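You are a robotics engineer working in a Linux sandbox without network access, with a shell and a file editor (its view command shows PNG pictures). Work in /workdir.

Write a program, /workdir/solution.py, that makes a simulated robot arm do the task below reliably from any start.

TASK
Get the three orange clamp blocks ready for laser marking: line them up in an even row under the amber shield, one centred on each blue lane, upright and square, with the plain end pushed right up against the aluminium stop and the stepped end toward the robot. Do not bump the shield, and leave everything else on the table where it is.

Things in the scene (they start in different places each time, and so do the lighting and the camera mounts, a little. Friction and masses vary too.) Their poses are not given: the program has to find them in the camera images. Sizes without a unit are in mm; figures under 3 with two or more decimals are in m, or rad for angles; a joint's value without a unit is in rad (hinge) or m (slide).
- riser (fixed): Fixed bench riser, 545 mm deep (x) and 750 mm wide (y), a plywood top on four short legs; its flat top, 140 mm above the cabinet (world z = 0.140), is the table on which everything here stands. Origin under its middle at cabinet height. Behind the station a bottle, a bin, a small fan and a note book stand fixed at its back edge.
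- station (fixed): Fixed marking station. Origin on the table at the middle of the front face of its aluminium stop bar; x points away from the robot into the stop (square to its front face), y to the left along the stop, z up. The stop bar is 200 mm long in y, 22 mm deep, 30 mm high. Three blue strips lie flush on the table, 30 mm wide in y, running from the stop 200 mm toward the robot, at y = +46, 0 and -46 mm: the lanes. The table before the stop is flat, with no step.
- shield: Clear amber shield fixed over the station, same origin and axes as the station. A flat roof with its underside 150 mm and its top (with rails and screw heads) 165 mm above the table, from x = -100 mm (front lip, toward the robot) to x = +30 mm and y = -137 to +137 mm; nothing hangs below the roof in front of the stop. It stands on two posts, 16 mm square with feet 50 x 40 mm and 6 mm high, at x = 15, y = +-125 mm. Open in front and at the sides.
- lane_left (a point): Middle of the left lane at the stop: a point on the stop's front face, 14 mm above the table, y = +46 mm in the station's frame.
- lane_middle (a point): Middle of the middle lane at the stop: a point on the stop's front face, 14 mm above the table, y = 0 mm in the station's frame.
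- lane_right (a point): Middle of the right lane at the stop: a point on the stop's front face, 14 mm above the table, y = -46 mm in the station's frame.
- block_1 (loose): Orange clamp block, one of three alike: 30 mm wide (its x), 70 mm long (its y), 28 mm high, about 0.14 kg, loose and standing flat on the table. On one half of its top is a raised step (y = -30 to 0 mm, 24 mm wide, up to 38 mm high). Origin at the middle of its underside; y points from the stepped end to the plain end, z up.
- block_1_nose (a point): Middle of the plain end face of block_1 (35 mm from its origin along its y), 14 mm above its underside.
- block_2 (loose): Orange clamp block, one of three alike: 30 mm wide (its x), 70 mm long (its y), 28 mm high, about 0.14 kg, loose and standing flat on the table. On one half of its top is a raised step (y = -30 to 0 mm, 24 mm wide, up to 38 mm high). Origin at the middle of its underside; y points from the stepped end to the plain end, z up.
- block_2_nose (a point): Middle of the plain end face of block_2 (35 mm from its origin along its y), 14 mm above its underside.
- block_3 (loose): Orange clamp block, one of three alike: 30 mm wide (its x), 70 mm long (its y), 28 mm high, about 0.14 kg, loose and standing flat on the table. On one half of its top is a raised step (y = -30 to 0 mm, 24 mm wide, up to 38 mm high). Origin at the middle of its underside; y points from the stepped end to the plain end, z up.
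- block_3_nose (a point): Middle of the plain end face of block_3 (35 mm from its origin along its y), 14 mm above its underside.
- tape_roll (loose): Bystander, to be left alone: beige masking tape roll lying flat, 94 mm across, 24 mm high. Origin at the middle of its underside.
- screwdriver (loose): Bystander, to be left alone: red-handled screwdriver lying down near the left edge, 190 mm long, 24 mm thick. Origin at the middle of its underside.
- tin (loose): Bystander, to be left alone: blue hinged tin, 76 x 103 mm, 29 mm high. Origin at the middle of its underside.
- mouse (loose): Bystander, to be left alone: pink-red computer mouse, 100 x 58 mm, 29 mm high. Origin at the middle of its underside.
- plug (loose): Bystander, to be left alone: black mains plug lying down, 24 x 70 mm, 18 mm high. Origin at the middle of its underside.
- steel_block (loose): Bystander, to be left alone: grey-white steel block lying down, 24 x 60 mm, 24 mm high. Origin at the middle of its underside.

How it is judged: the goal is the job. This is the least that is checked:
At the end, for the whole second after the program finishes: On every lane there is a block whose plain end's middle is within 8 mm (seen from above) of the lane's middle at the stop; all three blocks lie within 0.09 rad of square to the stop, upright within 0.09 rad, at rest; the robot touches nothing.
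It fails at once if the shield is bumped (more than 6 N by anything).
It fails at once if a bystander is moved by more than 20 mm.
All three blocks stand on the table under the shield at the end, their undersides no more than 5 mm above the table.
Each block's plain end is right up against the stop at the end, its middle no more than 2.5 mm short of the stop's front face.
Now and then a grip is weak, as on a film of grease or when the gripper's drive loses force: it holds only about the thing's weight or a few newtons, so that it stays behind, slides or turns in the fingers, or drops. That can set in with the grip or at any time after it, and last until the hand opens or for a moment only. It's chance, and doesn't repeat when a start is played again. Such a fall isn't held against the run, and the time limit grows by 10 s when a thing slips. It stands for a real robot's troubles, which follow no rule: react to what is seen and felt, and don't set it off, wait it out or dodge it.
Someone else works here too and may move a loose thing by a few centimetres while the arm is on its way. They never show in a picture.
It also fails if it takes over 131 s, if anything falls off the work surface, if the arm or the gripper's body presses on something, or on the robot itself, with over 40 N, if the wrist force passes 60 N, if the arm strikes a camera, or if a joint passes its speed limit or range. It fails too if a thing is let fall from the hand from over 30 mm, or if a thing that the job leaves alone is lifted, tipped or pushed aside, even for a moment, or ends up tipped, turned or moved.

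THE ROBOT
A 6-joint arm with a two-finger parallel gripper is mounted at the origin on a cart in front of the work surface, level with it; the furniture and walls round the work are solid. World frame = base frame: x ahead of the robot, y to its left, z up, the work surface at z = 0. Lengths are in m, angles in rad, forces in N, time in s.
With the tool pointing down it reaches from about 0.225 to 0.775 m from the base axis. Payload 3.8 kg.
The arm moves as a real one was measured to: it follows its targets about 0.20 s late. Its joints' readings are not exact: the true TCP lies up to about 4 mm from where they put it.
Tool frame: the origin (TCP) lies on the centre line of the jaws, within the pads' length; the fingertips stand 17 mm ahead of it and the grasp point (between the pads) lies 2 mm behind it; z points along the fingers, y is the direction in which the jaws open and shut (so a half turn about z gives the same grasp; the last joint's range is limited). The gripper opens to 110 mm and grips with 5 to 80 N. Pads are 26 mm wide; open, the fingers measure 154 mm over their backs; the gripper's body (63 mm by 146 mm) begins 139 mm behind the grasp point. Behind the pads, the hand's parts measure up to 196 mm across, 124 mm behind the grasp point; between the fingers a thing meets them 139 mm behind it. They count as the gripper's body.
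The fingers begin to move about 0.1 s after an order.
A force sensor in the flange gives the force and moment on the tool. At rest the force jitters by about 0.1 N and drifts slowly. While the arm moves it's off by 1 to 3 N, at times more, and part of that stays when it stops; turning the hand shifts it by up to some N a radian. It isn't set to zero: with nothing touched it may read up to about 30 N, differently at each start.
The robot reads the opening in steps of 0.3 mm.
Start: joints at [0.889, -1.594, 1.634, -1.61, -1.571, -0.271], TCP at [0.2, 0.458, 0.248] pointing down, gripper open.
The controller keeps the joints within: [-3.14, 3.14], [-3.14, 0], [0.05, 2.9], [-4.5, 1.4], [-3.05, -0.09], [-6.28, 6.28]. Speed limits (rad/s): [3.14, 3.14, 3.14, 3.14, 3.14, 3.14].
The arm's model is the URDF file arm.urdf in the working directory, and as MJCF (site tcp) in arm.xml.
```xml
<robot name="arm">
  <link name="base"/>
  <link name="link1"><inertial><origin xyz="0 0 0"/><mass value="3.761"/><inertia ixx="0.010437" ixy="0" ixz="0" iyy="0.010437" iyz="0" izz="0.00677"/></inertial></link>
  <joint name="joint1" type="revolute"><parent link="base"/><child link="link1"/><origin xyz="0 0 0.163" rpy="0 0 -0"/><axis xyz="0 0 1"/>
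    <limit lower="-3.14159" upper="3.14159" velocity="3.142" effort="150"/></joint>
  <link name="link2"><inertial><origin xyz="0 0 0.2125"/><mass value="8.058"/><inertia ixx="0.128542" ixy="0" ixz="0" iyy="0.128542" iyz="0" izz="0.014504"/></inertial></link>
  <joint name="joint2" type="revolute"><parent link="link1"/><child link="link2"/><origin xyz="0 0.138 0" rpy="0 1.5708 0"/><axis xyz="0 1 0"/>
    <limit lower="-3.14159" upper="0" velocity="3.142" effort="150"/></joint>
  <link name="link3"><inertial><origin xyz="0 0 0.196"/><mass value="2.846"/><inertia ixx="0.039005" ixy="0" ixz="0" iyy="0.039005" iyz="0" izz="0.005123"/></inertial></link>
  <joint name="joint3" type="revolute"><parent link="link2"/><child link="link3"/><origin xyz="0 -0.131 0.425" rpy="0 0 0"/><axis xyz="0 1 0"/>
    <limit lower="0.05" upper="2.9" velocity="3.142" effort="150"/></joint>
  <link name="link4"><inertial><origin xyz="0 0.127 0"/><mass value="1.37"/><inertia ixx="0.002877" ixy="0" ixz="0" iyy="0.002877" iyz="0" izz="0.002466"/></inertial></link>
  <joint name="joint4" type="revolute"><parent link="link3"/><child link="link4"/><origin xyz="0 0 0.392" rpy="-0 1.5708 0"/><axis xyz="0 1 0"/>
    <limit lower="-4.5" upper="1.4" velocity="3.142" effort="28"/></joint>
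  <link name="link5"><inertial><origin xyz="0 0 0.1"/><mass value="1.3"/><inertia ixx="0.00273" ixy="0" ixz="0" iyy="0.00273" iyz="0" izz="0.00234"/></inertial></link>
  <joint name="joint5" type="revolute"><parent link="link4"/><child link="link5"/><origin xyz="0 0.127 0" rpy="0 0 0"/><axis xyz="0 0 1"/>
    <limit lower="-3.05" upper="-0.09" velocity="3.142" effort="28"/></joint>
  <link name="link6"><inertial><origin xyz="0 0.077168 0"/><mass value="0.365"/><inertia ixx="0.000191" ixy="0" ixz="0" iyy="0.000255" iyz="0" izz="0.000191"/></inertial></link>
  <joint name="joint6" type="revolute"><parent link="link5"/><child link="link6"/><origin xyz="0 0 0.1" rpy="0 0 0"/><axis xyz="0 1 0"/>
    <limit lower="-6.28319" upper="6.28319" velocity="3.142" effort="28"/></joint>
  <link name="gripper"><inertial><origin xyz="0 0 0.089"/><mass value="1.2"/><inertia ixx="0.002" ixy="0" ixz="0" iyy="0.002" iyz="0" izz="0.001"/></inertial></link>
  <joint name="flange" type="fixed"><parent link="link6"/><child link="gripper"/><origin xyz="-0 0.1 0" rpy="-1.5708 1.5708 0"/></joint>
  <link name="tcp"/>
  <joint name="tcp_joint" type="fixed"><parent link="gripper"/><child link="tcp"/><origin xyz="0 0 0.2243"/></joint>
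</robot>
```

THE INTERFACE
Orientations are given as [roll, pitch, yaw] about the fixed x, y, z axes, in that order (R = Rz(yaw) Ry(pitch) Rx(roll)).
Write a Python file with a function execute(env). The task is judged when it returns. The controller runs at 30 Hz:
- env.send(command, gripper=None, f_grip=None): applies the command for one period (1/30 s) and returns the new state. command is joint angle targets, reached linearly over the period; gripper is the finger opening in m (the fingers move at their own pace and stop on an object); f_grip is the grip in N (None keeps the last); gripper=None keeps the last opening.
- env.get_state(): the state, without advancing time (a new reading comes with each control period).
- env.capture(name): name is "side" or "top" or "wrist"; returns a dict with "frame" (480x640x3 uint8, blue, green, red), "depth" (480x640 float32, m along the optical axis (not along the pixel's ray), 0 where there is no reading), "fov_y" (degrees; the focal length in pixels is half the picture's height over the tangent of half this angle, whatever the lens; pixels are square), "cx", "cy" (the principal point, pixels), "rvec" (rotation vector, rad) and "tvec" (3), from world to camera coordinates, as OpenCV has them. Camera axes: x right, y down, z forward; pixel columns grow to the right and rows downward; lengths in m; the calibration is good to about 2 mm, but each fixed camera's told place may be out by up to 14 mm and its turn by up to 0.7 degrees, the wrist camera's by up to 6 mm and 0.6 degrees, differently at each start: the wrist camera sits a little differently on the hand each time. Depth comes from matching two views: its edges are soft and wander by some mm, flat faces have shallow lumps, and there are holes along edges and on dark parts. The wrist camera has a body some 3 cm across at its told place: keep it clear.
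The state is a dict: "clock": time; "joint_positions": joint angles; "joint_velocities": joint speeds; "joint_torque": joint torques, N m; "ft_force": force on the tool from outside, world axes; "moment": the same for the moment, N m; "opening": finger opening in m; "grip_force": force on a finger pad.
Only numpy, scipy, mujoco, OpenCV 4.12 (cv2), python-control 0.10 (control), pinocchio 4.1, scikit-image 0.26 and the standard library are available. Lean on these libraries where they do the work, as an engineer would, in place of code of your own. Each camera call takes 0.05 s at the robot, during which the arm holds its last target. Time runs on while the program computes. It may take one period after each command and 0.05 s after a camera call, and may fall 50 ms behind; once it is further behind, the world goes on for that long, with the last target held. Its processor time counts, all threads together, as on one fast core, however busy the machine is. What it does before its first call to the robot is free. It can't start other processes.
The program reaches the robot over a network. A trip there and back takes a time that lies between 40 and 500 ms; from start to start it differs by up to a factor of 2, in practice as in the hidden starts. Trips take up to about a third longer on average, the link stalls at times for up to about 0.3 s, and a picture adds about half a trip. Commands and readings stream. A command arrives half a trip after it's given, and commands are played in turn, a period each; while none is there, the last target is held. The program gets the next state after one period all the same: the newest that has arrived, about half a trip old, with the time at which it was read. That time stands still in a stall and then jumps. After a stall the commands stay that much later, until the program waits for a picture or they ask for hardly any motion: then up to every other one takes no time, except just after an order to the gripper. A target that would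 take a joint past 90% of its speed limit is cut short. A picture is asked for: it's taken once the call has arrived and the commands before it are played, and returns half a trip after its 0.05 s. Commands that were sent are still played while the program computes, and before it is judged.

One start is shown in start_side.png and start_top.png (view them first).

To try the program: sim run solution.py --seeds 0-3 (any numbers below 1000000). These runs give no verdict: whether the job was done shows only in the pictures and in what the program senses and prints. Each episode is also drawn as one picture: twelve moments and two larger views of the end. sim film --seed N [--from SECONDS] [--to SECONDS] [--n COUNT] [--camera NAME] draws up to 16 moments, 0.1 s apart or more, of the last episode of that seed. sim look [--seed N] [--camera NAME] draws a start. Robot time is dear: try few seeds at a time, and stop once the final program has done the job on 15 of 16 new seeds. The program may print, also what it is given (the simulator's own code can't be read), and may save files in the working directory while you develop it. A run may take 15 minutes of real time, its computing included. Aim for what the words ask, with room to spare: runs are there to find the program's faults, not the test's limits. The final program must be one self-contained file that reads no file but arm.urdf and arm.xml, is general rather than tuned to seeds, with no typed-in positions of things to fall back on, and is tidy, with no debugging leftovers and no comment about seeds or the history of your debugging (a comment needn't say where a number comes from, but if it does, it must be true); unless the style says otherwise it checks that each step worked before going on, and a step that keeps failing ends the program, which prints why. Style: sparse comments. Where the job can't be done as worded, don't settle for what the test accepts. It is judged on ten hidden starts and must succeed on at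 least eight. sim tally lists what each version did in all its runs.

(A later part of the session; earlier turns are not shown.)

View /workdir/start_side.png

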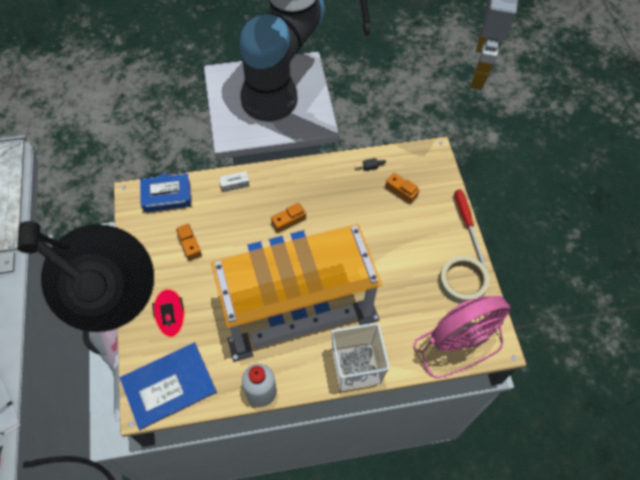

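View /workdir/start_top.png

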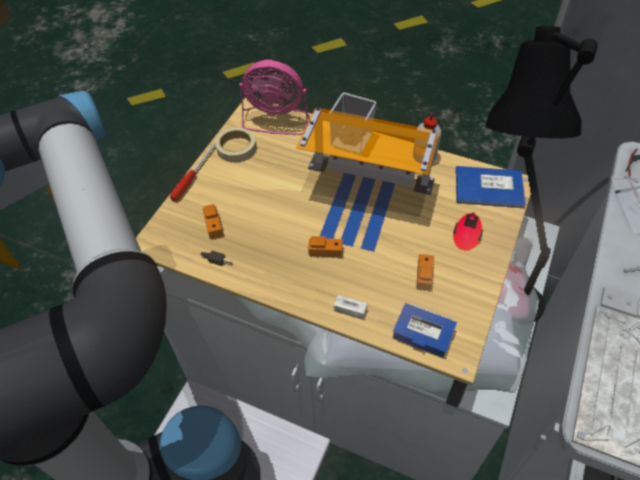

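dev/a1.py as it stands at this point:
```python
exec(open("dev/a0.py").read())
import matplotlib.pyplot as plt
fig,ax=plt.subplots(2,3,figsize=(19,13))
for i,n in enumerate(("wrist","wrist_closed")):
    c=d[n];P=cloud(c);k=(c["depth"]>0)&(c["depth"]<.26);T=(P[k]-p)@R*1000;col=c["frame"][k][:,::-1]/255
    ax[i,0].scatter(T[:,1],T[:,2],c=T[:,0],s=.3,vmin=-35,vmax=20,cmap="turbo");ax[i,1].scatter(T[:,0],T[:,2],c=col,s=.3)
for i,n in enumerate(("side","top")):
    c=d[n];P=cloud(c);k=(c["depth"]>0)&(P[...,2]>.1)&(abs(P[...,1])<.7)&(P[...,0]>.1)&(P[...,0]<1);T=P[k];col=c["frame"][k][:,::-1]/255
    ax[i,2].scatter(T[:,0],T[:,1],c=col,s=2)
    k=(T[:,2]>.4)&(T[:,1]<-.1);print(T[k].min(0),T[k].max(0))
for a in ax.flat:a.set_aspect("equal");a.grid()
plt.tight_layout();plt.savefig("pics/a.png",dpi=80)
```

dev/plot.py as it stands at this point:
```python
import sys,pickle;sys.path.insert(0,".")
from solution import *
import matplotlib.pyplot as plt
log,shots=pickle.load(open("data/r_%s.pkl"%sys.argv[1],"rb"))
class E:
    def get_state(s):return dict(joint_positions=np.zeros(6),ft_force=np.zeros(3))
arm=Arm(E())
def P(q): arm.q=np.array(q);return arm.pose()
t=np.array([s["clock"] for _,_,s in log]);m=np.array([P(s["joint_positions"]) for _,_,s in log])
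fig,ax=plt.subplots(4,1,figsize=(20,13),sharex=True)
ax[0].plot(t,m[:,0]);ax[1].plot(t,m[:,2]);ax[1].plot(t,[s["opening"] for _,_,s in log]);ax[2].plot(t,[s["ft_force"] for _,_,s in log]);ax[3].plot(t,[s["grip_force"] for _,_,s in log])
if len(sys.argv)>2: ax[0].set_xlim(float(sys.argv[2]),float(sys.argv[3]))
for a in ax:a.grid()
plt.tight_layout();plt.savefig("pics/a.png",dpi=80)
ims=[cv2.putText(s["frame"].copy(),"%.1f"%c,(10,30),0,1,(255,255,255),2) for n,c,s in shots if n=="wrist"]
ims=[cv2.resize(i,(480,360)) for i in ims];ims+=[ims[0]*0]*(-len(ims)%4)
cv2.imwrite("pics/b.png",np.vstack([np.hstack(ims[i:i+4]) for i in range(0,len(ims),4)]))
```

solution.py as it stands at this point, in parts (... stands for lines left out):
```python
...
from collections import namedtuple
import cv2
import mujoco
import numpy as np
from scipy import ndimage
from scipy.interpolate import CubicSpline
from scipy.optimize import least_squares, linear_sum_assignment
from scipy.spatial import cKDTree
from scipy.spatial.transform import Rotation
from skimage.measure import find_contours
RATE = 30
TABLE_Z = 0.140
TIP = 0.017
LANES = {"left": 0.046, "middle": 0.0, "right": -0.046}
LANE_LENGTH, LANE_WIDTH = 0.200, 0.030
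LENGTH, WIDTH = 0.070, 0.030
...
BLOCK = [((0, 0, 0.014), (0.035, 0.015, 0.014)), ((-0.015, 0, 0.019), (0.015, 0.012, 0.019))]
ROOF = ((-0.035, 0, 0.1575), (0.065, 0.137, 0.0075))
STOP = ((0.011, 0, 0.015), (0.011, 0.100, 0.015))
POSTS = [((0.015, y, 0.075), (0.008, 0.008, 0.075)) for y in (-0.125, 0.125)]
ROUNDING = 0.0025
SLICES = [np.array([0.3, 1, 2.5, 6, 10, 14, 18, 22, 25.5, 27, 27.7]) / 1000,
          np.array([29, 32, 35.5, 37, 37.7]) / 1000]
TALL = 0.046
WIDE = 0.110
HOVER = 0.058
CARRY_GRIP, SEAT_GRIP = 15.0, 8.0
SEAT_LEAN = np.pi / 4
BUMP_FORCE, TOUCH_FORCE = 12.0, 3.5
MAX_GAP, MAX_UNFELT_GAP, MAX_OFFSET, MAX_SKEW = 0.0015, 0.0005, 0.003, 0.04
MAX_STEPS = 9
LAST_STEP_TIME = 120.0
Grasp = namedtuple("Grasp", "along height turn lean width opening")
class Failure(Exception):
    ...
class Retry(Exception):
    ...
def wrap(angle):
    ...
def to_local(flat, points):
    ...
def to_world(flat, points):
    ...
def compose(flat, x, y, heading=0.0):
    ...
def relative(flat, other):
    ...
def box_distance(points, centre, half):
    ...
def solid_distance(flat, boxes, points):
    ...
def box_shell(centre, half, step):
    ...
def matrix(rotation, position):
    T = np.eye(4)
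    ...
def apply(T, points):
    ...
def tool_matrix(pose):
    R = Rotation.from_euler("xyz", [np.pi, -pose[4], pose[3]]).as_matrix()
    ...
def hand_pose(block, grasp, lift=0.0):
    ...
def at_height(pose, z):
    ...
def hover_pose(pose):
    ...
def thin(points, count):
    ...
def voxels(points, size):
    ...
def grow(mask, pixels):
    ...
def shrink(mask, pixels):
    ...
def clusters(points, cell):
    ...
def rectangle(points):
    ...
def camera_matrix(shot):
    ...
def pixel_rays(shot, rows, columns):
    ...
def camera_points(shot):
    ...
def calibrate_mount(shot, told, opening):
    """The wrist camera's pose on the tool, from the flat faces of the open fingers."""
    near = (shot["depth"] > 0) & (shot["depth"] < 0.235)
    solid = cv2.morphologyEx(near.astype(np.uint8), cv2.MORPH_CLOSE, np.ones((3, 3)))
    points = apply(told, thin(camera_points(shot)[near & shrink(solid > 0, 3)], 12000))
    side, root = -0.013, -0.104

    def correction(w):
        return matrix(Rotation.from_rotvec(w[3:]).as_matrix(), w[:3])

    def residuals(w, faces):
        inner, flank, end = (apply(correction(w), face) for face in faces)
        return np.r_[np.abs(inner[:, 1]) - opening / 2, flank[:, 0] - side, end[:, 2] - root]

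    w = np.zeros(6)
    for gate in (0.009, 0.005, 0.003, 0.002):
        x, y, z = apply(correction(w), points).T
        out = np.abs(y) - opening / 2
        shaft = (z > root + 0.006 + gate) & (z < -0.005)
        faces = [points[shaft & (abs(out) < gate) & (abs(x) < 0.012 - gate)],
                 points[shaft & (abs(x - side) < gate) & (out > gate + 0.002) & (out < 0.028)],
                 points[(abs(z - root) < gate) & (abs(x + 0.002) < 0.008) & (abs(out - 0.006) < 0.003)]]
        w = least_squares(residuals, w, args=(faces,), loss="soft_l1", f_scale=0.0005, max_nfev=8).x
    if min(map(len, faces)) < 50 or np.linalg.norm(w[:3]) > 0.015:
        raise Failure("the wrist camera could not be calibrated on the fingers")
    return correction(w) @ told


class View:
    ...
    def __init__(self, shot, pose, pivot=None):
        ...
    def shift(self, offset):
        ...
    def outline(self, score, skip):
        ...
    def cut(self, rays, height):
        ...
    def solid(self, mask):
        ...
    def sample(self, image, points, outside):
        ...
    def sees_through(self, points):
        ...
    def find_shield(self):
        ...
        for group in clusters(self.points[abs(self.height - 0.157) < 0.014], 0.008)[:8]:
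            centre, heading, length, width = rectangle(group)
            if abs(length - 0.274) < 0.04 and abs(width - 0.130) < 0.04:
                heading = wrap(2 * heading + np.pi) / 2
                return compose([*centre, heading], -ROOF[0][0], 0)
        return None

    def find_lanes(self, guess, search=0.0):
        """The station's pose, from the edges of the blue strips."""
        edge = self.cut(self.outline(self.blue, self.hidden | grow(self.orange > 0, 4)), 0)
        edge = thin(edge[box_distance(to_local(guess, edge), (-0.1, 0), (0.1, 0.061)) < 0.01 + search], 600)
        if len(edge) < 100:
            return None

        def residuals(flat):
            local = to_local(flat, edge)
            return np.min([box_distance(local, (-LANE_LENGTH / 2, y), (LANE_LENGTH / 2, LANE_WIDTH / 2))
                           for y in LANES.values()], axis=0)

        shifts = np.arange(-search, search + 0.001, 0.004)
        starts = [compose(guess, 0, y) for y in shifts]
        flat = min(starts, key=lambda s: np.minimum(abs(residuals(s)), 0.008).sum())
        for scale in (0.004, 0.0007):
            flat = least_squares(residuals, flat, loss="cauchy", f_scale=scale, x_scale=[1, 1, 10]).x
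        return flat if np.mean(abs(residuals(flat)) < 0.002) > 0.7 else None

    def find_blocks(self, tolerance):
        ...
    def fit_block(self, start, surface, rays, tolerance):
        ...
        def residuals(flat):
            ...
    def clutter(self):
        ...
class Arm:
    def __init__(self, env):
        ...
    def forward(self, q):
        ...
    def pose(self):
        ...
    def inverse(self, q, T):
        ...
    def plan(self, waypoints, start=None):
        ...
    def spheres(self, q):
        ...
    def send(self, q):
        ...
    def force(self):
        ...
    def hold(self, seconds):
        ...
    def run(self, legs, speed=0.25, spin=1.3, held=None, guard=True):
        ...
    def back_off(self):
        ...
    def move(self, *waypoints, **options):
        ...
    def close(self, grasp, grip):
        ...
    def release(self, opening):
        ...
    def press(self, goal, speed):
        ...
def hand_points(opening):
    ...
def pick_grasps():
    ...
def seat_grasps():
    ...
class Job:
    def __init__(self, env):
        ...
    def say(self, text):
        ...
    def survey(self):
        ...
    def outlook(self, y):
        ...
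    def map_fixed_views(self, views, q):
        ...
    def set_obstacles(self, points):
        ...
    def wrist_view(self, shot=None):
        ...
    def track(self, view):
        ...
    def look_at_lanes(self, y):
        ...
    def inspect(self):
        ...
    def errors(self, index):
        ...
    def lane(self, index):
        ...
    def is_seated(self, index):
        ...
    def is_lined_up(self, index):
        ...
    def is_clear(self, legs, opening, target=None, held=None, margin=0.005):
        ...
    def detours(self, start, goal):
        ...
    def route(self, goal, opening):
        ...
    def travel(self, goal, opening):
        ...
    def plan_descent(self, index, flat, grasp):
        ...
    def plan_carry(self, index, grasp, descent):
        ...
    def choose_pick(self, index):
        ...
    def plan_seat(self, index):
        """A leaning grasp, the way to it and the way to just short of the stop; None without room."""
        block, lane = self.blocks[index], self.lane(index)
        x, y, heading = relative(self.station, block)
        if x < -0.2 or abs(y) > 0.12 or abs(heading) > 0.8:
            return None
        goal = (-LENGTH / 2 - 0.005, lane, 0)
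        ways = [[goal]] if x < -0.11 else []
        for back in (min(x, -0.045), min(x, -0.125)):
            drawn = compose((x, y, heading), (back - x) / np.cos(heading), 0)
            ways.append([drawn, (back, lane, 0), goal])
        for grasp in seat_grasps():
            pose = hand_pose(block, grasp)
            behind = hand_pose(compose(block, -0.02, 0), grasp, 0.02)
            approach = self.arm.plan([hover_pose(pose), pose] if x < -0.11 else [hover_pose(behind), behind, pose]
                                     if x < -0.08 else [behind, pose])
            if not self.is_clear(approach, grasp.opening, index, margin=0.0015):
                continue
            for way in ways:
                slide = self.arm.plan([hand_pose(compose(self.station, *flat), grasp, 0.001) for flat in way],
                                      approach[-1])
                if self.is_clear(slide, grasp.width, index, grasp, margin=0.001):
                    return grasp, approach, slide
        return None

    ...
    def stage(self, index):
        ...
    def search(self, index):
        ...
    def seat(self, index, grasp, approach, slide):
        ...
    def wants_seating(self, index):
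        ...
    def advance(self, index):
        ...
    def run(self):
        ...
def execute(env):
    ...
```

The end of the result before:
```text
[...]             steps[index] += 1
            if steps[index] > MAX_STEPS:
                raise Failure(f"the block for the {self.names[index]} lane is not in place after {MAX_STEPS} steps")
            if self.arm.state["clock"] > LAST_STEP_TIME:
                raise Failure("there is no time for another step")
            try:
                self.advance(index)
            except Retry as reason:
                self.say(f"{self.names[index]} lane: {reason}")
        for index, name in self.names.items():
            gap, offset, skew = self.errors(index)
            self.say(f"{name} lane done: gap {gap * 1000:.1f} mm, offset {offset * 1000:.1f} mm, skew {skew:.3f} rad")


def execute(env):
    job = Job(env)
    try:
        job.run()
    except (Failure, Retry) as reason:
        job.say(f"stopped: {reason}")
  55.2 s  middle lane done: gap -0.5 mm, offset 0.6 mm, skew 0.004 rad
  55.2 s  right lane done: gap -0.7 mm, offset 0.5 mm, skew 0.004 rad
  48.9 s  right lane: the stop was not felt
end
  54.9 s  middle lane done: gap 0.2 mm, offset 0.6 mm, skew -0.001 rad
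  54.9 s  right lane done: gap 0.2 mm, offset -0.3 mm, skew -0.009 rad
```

```bash
cd /workdir; python - <<'E'
exec(open("dev/ed.py").read())
rep("guess, search=0.0)","guess, search)")
rep("    side, root = -0.013, -0.104\n","    side, root = -0.013, -0.104  # tool x of a finger's side face, tool z of its root face\n")
rep('''            approach = self.arm.plan([hover_pose(pose), pose] if x < -0.11 else [hover_pose(behind), behind, pose]
                                     if x < -0.08 else [behind, pose])
''','''            if x < -0.11:
                approach = self.arm.plan([hover_pose(pose), pose])
            else:
                approach = self.arm.plan([hover_pose(behind), behind, pose] if x < -0.08 else [behind, pose])
''')
save()
E
md5sum solution.py; sim run solution.py --seeds 100-103
```

```text
9a29a8bc54bf7bed9dc6beac96cb291e  solution.py
seed 100: ran (62.44 s, 0.71 s of it while the program computed)
  peaks (forces smoothed over 0.04 s; joint_speed as a share of its limit): {'wrist_N': 18.81, 'joint_speed': 0.65}
  printed:
      60.5 s  left lane done: gap -0.2 mm, offset 0.3 mm, skew -0.001 rad
      60.5 s  middle lane done: gap -0.5 mm, offset -0.5 mm, skew -0.016 rad
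      60.5 s  right lane done: gap -0.1 mm, offset -0.1 mm, skew -0.008 rad
seed 101: ran (61.78 s, 0.63 s of it while the program computed)
  peaks (forces smoothed over 0.04 s; joint_speed as a share of its limit): {'wrist_N': 16.43, 'joint_speed': 0.65}
  printed:
      20.2 s  middle lane: the stop was not felt
      59.7 s  left lane done: gap -0.2 mm, offset 0.4 mm, skew -0.003 rad
      59.7 s  middle lane done: gap -0.2 mm, offset -0.2 mm, skew -0.009 rad
      59.7 s  right lane done: gap -0.6 mm, offset -0.0 mm, skew -0.001 rad
seed 102: ran (83.54 s, 1.15 s of it while the program computed)
  peaks (forces smoothed over 0.04 s; joint_speed as a share of its limit): {'wrist_N': 17.51, 'joint_speed': 0.66}; upsets: ['block_1 was moved 26 mm at 2.9 s']
  printed:
      19.3 s  middle lane: the stop was not felt
      29.1 s  middle lane: the stop was not felt
      81.5 s  left lane done: gap 0.5 mm, offset 1.0 mm, skew 0.008 rad
      81.5 s  middle lane done: gap 0.4 mm, offset -0.9 mm, skew -0.020 rad
      81.5 s  right lane done: gap 0.3 mm, offset -0.6 mm, skew -0.012 rad
seed 103: ran (62.97 s, 0.93 s of it while the program computed)
  peaks (forces smoothed over 0.04 s; joint_speed as a share of its limit): {'wrist_N': 19.46, 'joint_speed': 0.66}; upsets: ['block_1 was moved 18 mm at 2.3 s']
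  printed:
      61.0 s  left lane done: gap 0.0 mm, offset 1.6 mm, skew 0.015 rad
      61.0 s  middle lane done: gap -0.6 mm, offset -1.1 mm, skew -0.019 rad
      61.0 s  right lane done: gap -0.0 mm, offset -0.0 mm, skew -0.006 rad
seed 100 drawn, picture: /workdir/pics/film_18_100.png
seed 101 drawn, picture: /workdir/pics/film_18_101.png
seed 102 drawn, picture: /workdir/pics/film_18_102.png
seed 103 drawn, picture: /workdir/pics/film_18_103.png
4 run
```

View /workdir/pics/film_18_102.png

```bash
cd /workdir; sim run solution.py --seeds 104-109
```

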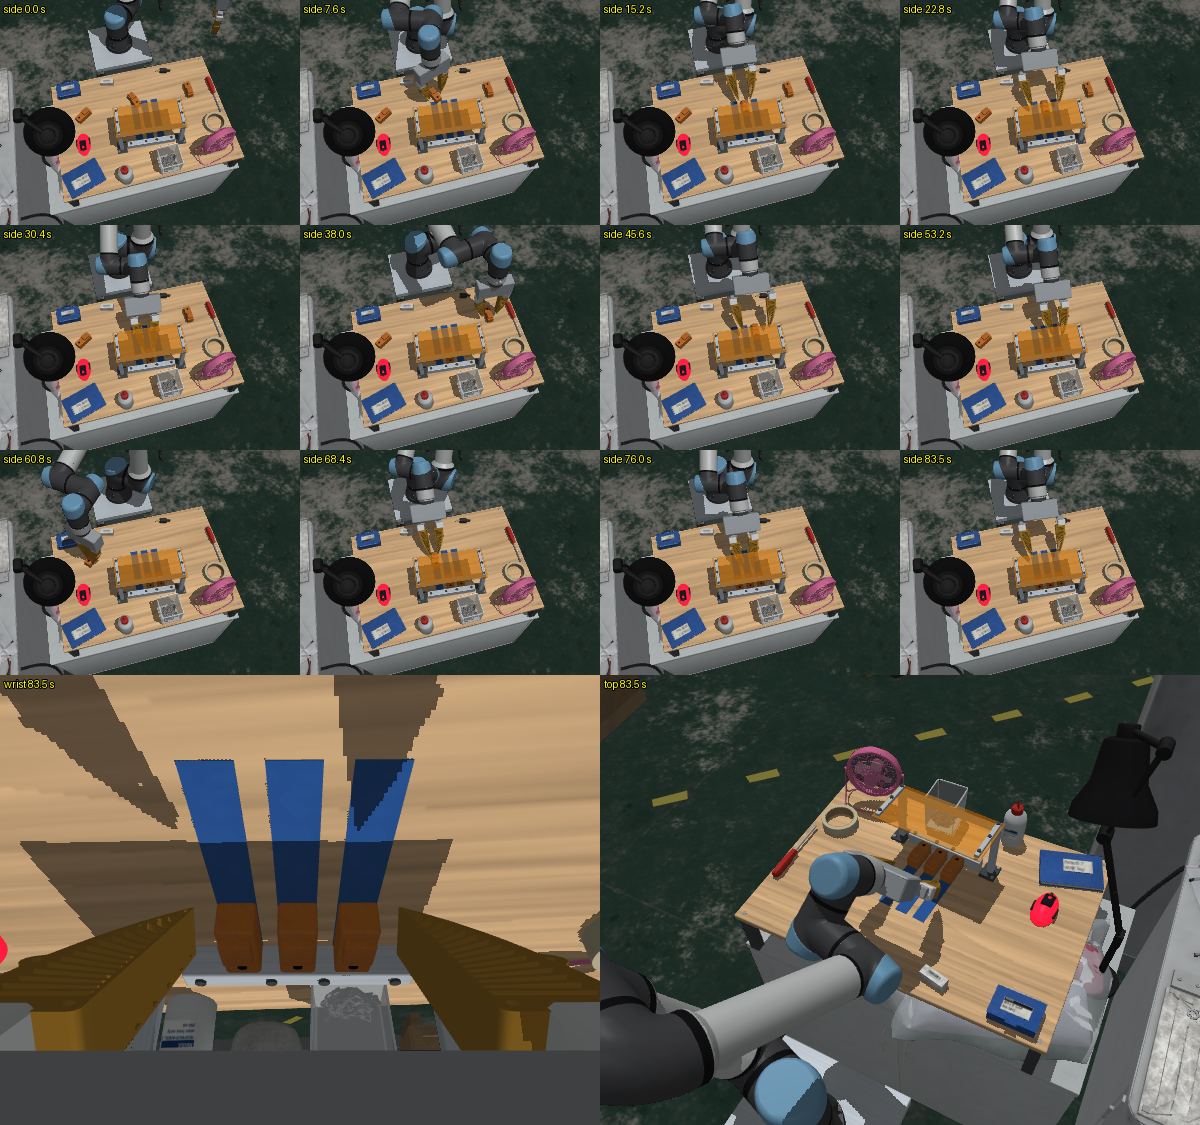

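```text
seed 104: ran (59.6 s, 0.7 s of it while the program computed)
  peaks (forces smoothed over 0.04 s; joint_speed as a share of its limit): {'wrist_N': 17.84, 'joint_speed': 0.65}
  printed:
      57.6 s  left lane done: gap -0.1 mm, offset 1.0 mm, skew 0.006 rad
      57.6 s  middle lane done: gap -0.3 mm, offset -0.6 mm, skew -0.019 rad
      57.6 s  right lane done: gap 0.0 mm, offset -0.1 mm, skew -0.006 rad
seed 105: ran (67.92 s, 0.78 s of it while the program computed)
  peaks (forces smoothed over 0.04 s; joint_speed as a share of its limit): {'wrist_N': 19.08, 'joint_speed': 0.65}; upsets: ['block_1 was moved 29 mm at 38.7 s']
  printed:
      54.6 s  right lane: the stop was not felt
      66.1 s  left lane done: gap -0.6 mm, offset 0.0 mm, skew -0.005 rad
      66.1 s  middle lane done: gap -0.7 mm, offset -0.4 mm, skew -0.012 rad
      66.1 s  right lane done: gap -0.2 mm, offset 0.2 mm, skew -0.000 rad
seed 106: ran (66.15 s, 1.19 s of it while the program computed)
  peaks (forces smoothed over 0.04 s; joint_speed as a share of its limit): {'wrist_N': 19.15, 'joint_speed': 0.66}
  printed:
      19.7 s  middle lane: the stop was not felt
      64.3 s  left lane done: gap -0.8 mm, offset -0.1 mm, skew -0.003 rad
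      64.3 s  middle lane done: gap -0.6 mm, offset 0.6 mm, skew 0.003 rad
      64.3 s  right lane done: gap -0.6 mm, offset 0.5 mm, skew -0.009 rad
seed 107: ran (67.97 s, 1.04 s of it while the program computed)
  peaks (forces smoothed over 0.04 s; joint_speed as a share of its limit): {'wrist_N': 17.4, 'joint_speed': 0.66}
  printed:
      66.0 s  left lane done: gap -0.7 mm, offset 0.6 mm, skew 0.003 rad
      66.0 s  middle lane done: gap -0.9 mm, offset 0.2 mm, skew -0.003 rad
      66.0 s  right lane done: gap -0.7 mm, offset 0.1 mm, skew -0.003 rad
seed 108: ran (75.03 s, 1.14 s of it while the program computed)
  peaks (forces smoothed over 0.04 s; joint_speed as a share of its limit): {'wrist_N': 18.04, 'joint_speed': 0.65}; upsets: ['block_1 was moved 27 mm at 2.4 s']
  printed:
      13.3 s  middle lane: the block cannot be slid in from where it is
      72.8 s  left lane done: gap 0.3 mm, offset 0.8 mm, skew 0.010 rad
      72.8 s  middle lane done: gap 0.1 mm, offset -1.2 mm, skew -0.022 rad
      72.8 s  right lane done: gap 0.3 mm, offset -1.0 mm, skew -0.013 rad
seed 109: ran (61.78 s, 0.71 s of it while the program computed)
  peaks (forces smoothed over 0.04 s; joint_speed as a share of its limit): {'wrist_N': 17.34, 'joint_speed': 0.66}
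  printed:
      59.7 s  left lane done: gap 0.0 mm, offset 0.6 mm, skew 0.002 rad
      59.7 s  middle lane done: gap 0.3 mm, offset 0.1 mm, skew -0.002 rad
      59.7 s  right lane done: gap 0.1 mm, offset -0.5 mm, skew -0.006 rad
seed 104 drawn, picture: /workdir/pics/film_24_104.png
seed 105 drawn, picture: /workdir/pics/film_24_105.png
seed 106 drawn, picture: /workdir/pics/film_24_106.png
seed 107 drawn, picture: /workdir/pics/film_24_107.png
seed 108 drawn, picture: /workdir/pics/film_24_108.png
seed 109 drawn, picture: /workdir/pics/film_24_109.png
6 run
```

```bash
cd /workdir; sim film --seed 108 --from 6.5 --to 14 --n 16 --camera wrist; sim run solution.py --seeds 110-115
```

```text
picture: /workdir/pics/part_0_108.png
seed 110: ran (70.49 s, 0.55 s of it while the program computed)
  peaks (forces smoothed over 0.04 s; joint_speed as a share of its limit): {'wrist_N': 16.92, 'joint_speed': 0.65}
  printed:
      37.9 s  right lane: the stop was not felt
      66.0 s  right lane: the stop was not felt
      68.4 s  left lane done: gap 0.8 mm, offset 0.7 mm, skew 0.005 rad
      68.4 s  middle lane done: gap 0.2 mm, offset 0.9 mm, skew 0.014 rad
      68.4 s  right lane done: gap 0.4 mm, offset 0.1 mm, skew -0.000 rad
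seed 111: ran (70.03 s, 1.19 s of it while the program computed)
  peaks (forces smoothed over 0.04 s; joint_speed as a share of its limit): {'wrist_N': 16.35, 'joint_speed': 0.66}
  printed:
      65.3 s  left lane: the stop was not felt
      67.8 s  left lane done: gap 0.3 mm, offset 1.9 mm, skew 0.017 rad
      67.8 s  middle lane done: gap -0.4 mm, offset 0.5 mm, skew 0.009 rad
      67.8 s  right lane done: gap -0.2 mm, offset 1.0 mm, skew -0.004 rad
seed 112: ran (62.71 s, 0.85 s of it while the program computed)
  peaks (forces smoothed over 0.04 s; joint_speed as a share of its limit): {'wrist_N': 16.85, 'joint_speed': 0.65}
  printed:
      60.7 s  left lane done: gap 0.4 mm, offset 0.8 mm, skew 0.007 rad
      60.7 s  middle lane done: gap 0.0 mm, offset 0.0 mm, skew -0.005 rad
      60.7 s  right lane done: gap 0.4 mm, offset -0.4 mm, skew -0.008 rad
seed 113: ran (62.2 s, 0.75 s of it while the program computed)
  peaks (forces smoothed over 0.04 s; joint_speed as a share of its limit): {'wrist_N': 18.69, 'joint_speed': 0.64}
  printed:
      38.8 s  right lane: the stop was not felt
      60.1 s  left lane done: gap -0.9 mm, offset 0.6 mm, skew 0.002 rad
      60.1 s  middle lane done: gap -1.2 mm, offset 0.0 mm, skew -0.005 rad
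      60.1 s  right lane done: gap -0.6 mm, offset -0.1 mm, skew -0.009 rad
seed 114: ran (68.98 s, 1.12 s of it while the program computed)
  peaks (forces smoothed over 0.04 s; joint_speed as a share of its limit): {'wrist_N': 16.39, 'joint_speed': 0.66}
  printed:
      66.9 s  left lane done: gap -1.3 mm, offset 0.6 mm, skew -0.001 rad
      66.9 s  middle lane done: gap -1.4 mm, offset 0.3 mm, skew -0.001 rad
      66.9 s  right lane done: gap -1.2 mm, offset 0.2 mm, skew -0.001 rad
seed 115: ran (60.52 s, 0.62 s of it while the program computed)
  peaks (forces smoothed over 0.04 s; joint_speed as a share of its limit): {'wrist_N': 18.41, 'joint_speed': 0.64}
  printed:
      58.5 s  left lane done: gap -0.4 mm, offset 1.1 mm, skew 0.009 rad
      58.5 s  middle lane done: gap -0.5 mm, offset 0.2 mm, skew -0.004 rad
      58.5 s  right lane done: gap -0.1 mm, offset -0.1 mm, skew -0.005 rad
seed 110 drawn, picture: /workdir/pics/film_30_110.png
seed 111 drawn, picture: /workdir/pics/film_30_111.png
seed 112 drawn, picture: /workdir/pics/film_30_112.png
seed 113 drawn, picture: /workdir/pics/film_30_113.png
seed 114 drawn, picture: /workdir/pics/film_30_114.png
seed 115 drawn, picture: /workdir/pics/film_30_115.png
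6 run
```

View /workdir/pics/part_0_108.png

```bash
cd /workdir; python - <<'E'
import cv2,glob,numpy as np
W=[];T=[]
for s in range(100,116):
    im=cv2.imread(glob.glob("pics/film_*_%d.png"%s)[0])
    W.append(cv2.putText(cv2.resize(im[820:1020,140:460],(480,300),interpolation=cv2.INTER_CUBIC),str(s),(5,25),0,.8,(255,255,255),2))
    a=np.hstack([im[:225,:300],im[450:675,900:1200]]);T.append(cv2.putText(a,str(s),(100,20),0,.6,(255,255,255),2))
g=lambda L,n:np.vstack([np.hstack(L[i:i+n]) for i in range(0,16,n)])
cv2.imwrite("pics/a.png",g(W,4));cv2.imwrite("pics/b.png",g(T,4))
E
sim tally solution.py; md5sum solution.py
```

View /workdir/pics/a.png

View /workdir/pics/b.png

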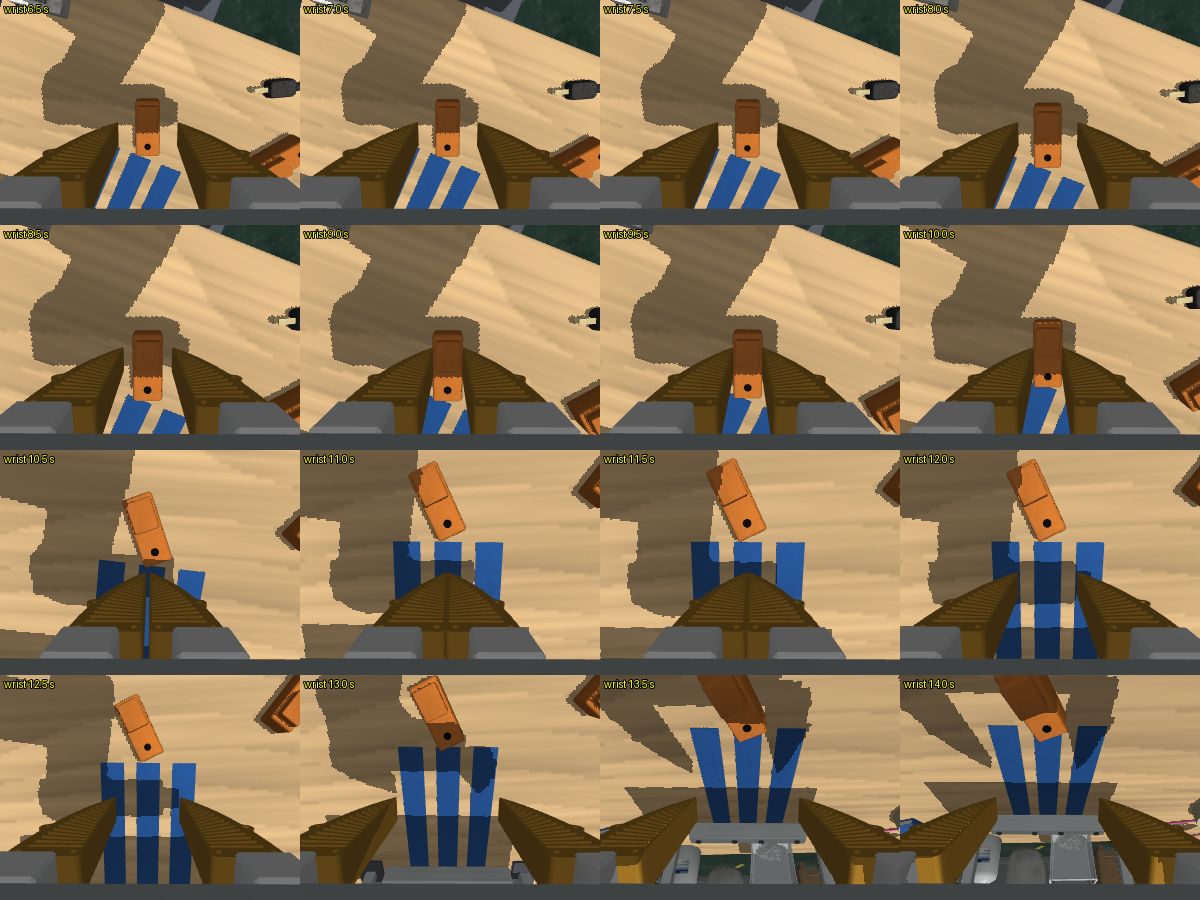

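```text
version 1, dev/probe0.py: 1 runs, on seeds 1; peak wrist force 0 N, highest fall 0 mm, largest shift of a thing to be left alone 0 mm
version 2, dev/probe1.py: 2 runs, on seeds 18,20; peak wrist force 1 N, highest fall 0 mm, largest shift of a thing to be left alone 0 mm
version 3, dev/logged.py: 1 runs, on seeds 1; peak wrist force 17 N, highest fall 0 mm, largest shift of a thing to be left alone 0 mm
version 4, dev/logged.py: 4 runs, on seeds 2-5; peak wrist force 19 N, highest fall 0 mm, largest shift of a thing to be left alone 0 mm
version 5, dev/fa.py: 1 runs, on seeds 4; peak wrist force 18 N, highest fall 4 mm, largest shift of a thing to be left alone 0 mm
version 6, dev/fb.py: 1 runs, on seeds 5; peak wrist force 19 N, highest fall 0 mm, largest shift of a thing to be left alone 0 mm
version 7, dev/fb.py: 1 runs, on seeds 20; peak wrist force 17 N, highest fall 0 mm, largest shift of a thing to be left alone 0 mm
version 8, dev/logged.py: 3 runs, on seeds 11-13; peak wrist force 19 N, highest fall 0 mm, largest shift of a thing to be left alone 0 mm
version 9, solution.py as it stands: 16 runs, on seeds 100-115; peak wrist force 20 N, highest fall 0 mm, largest shift of a thing to be left alone 0 mm
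9a29a8bc54bf7bed9dc6beac96cb291e  solution.py
```

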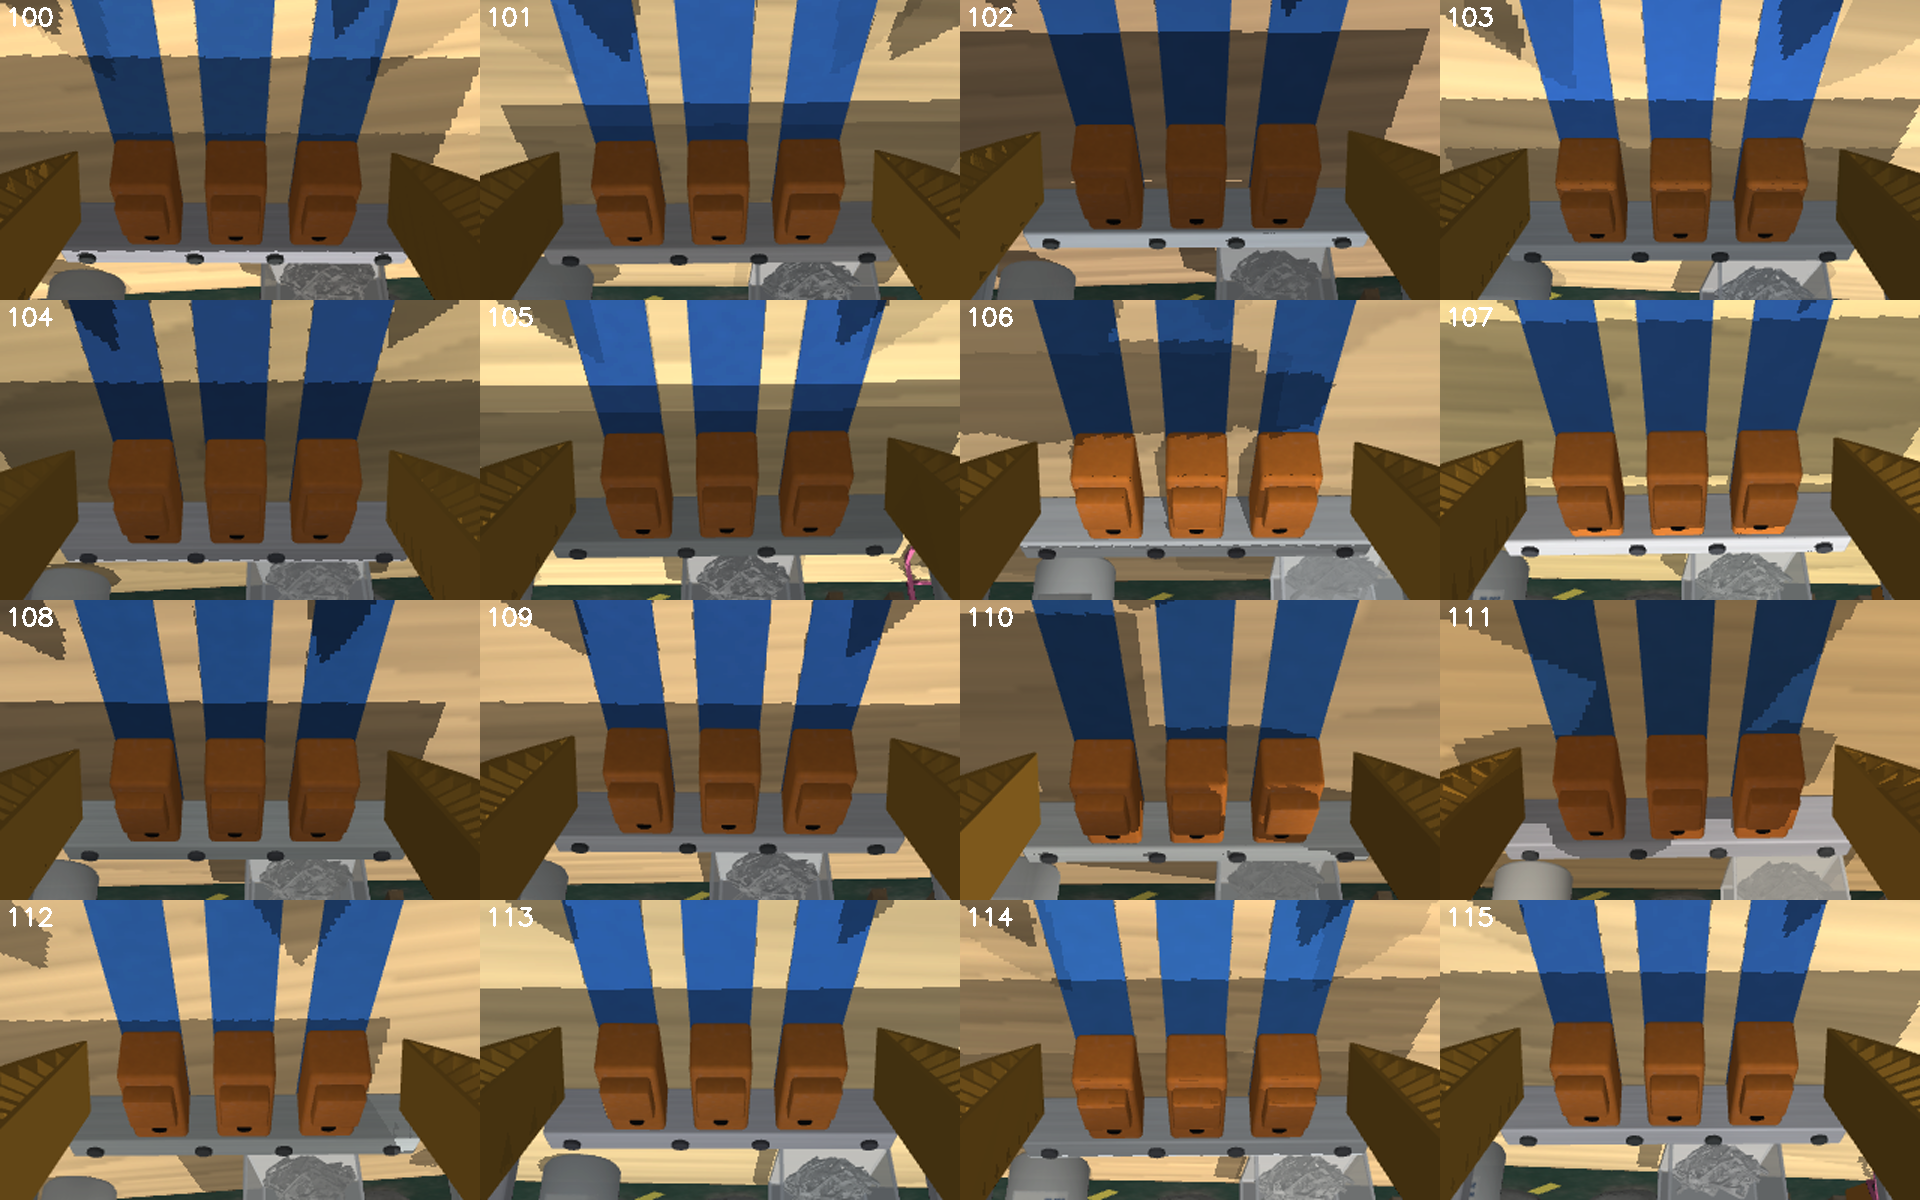

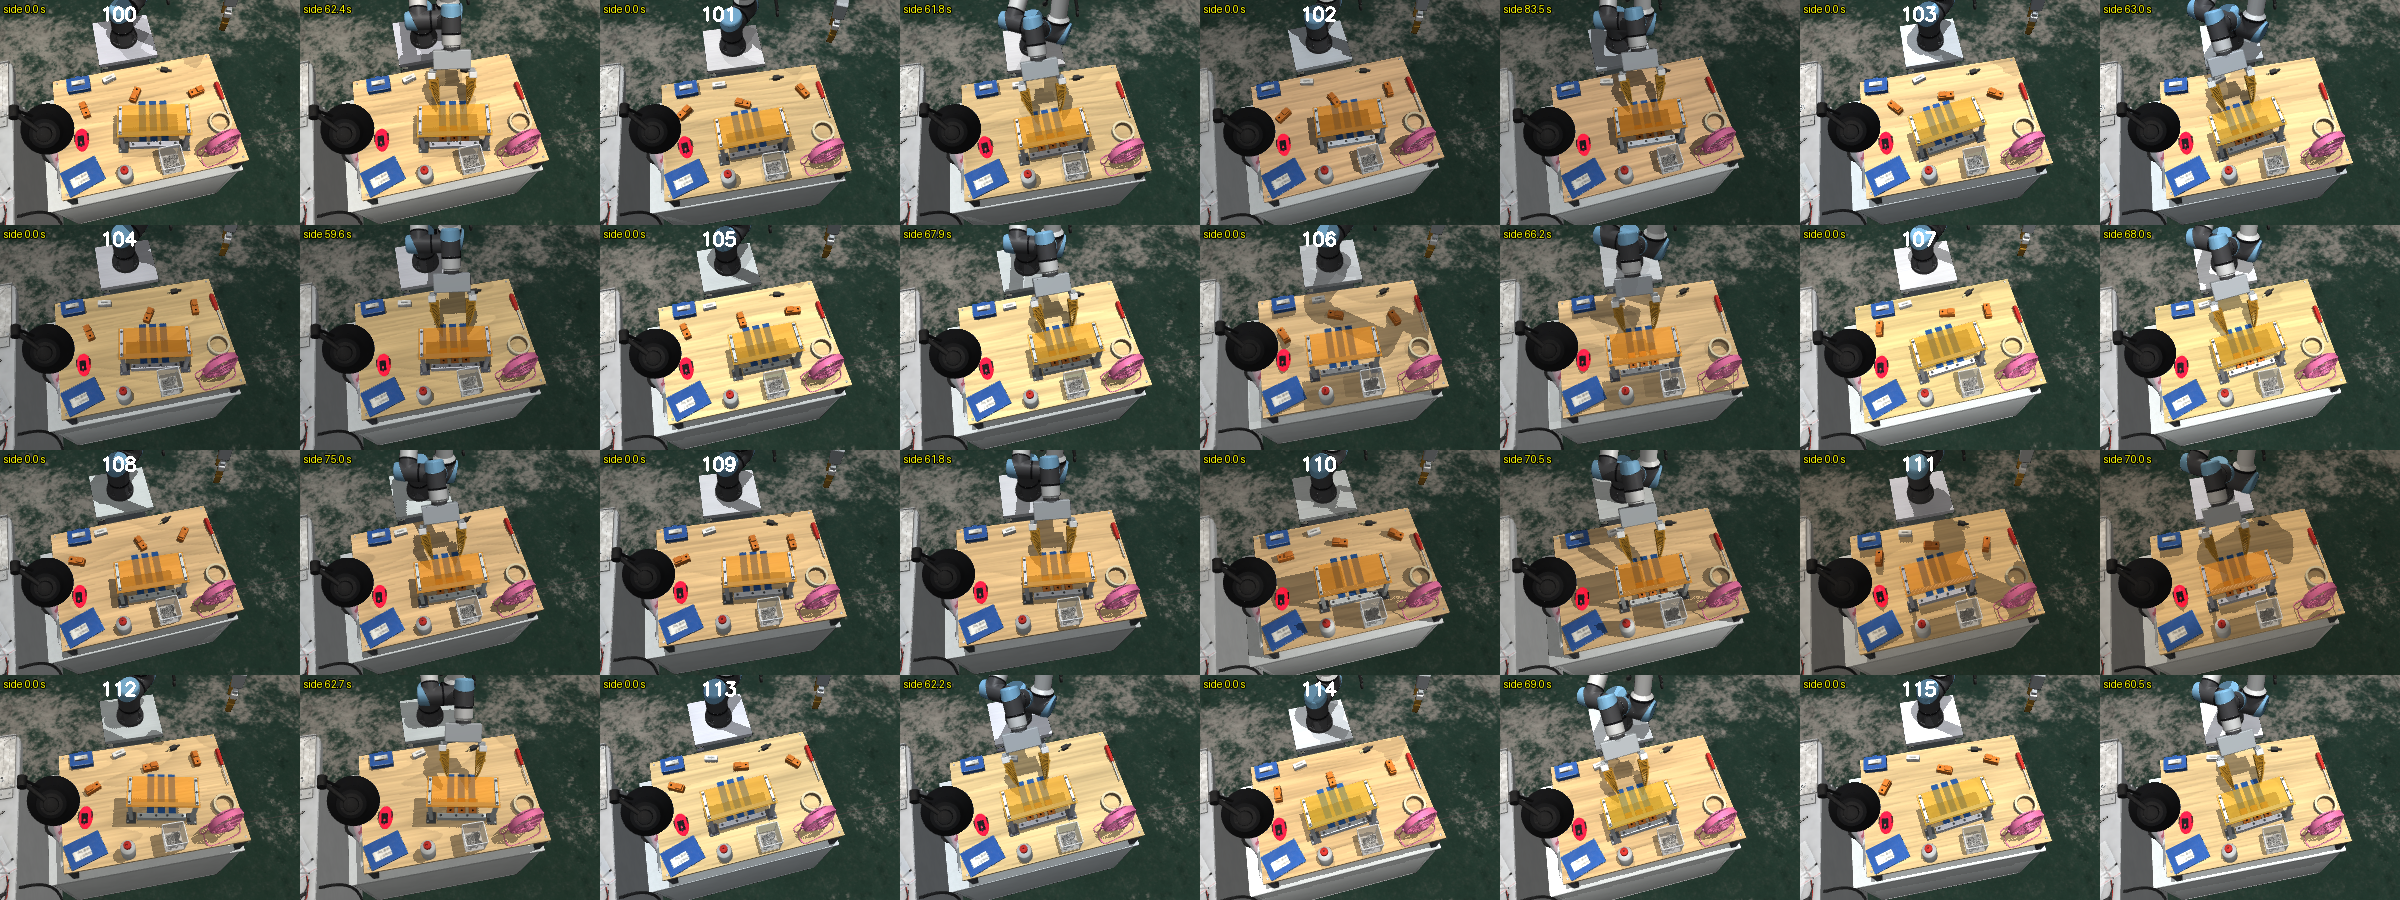

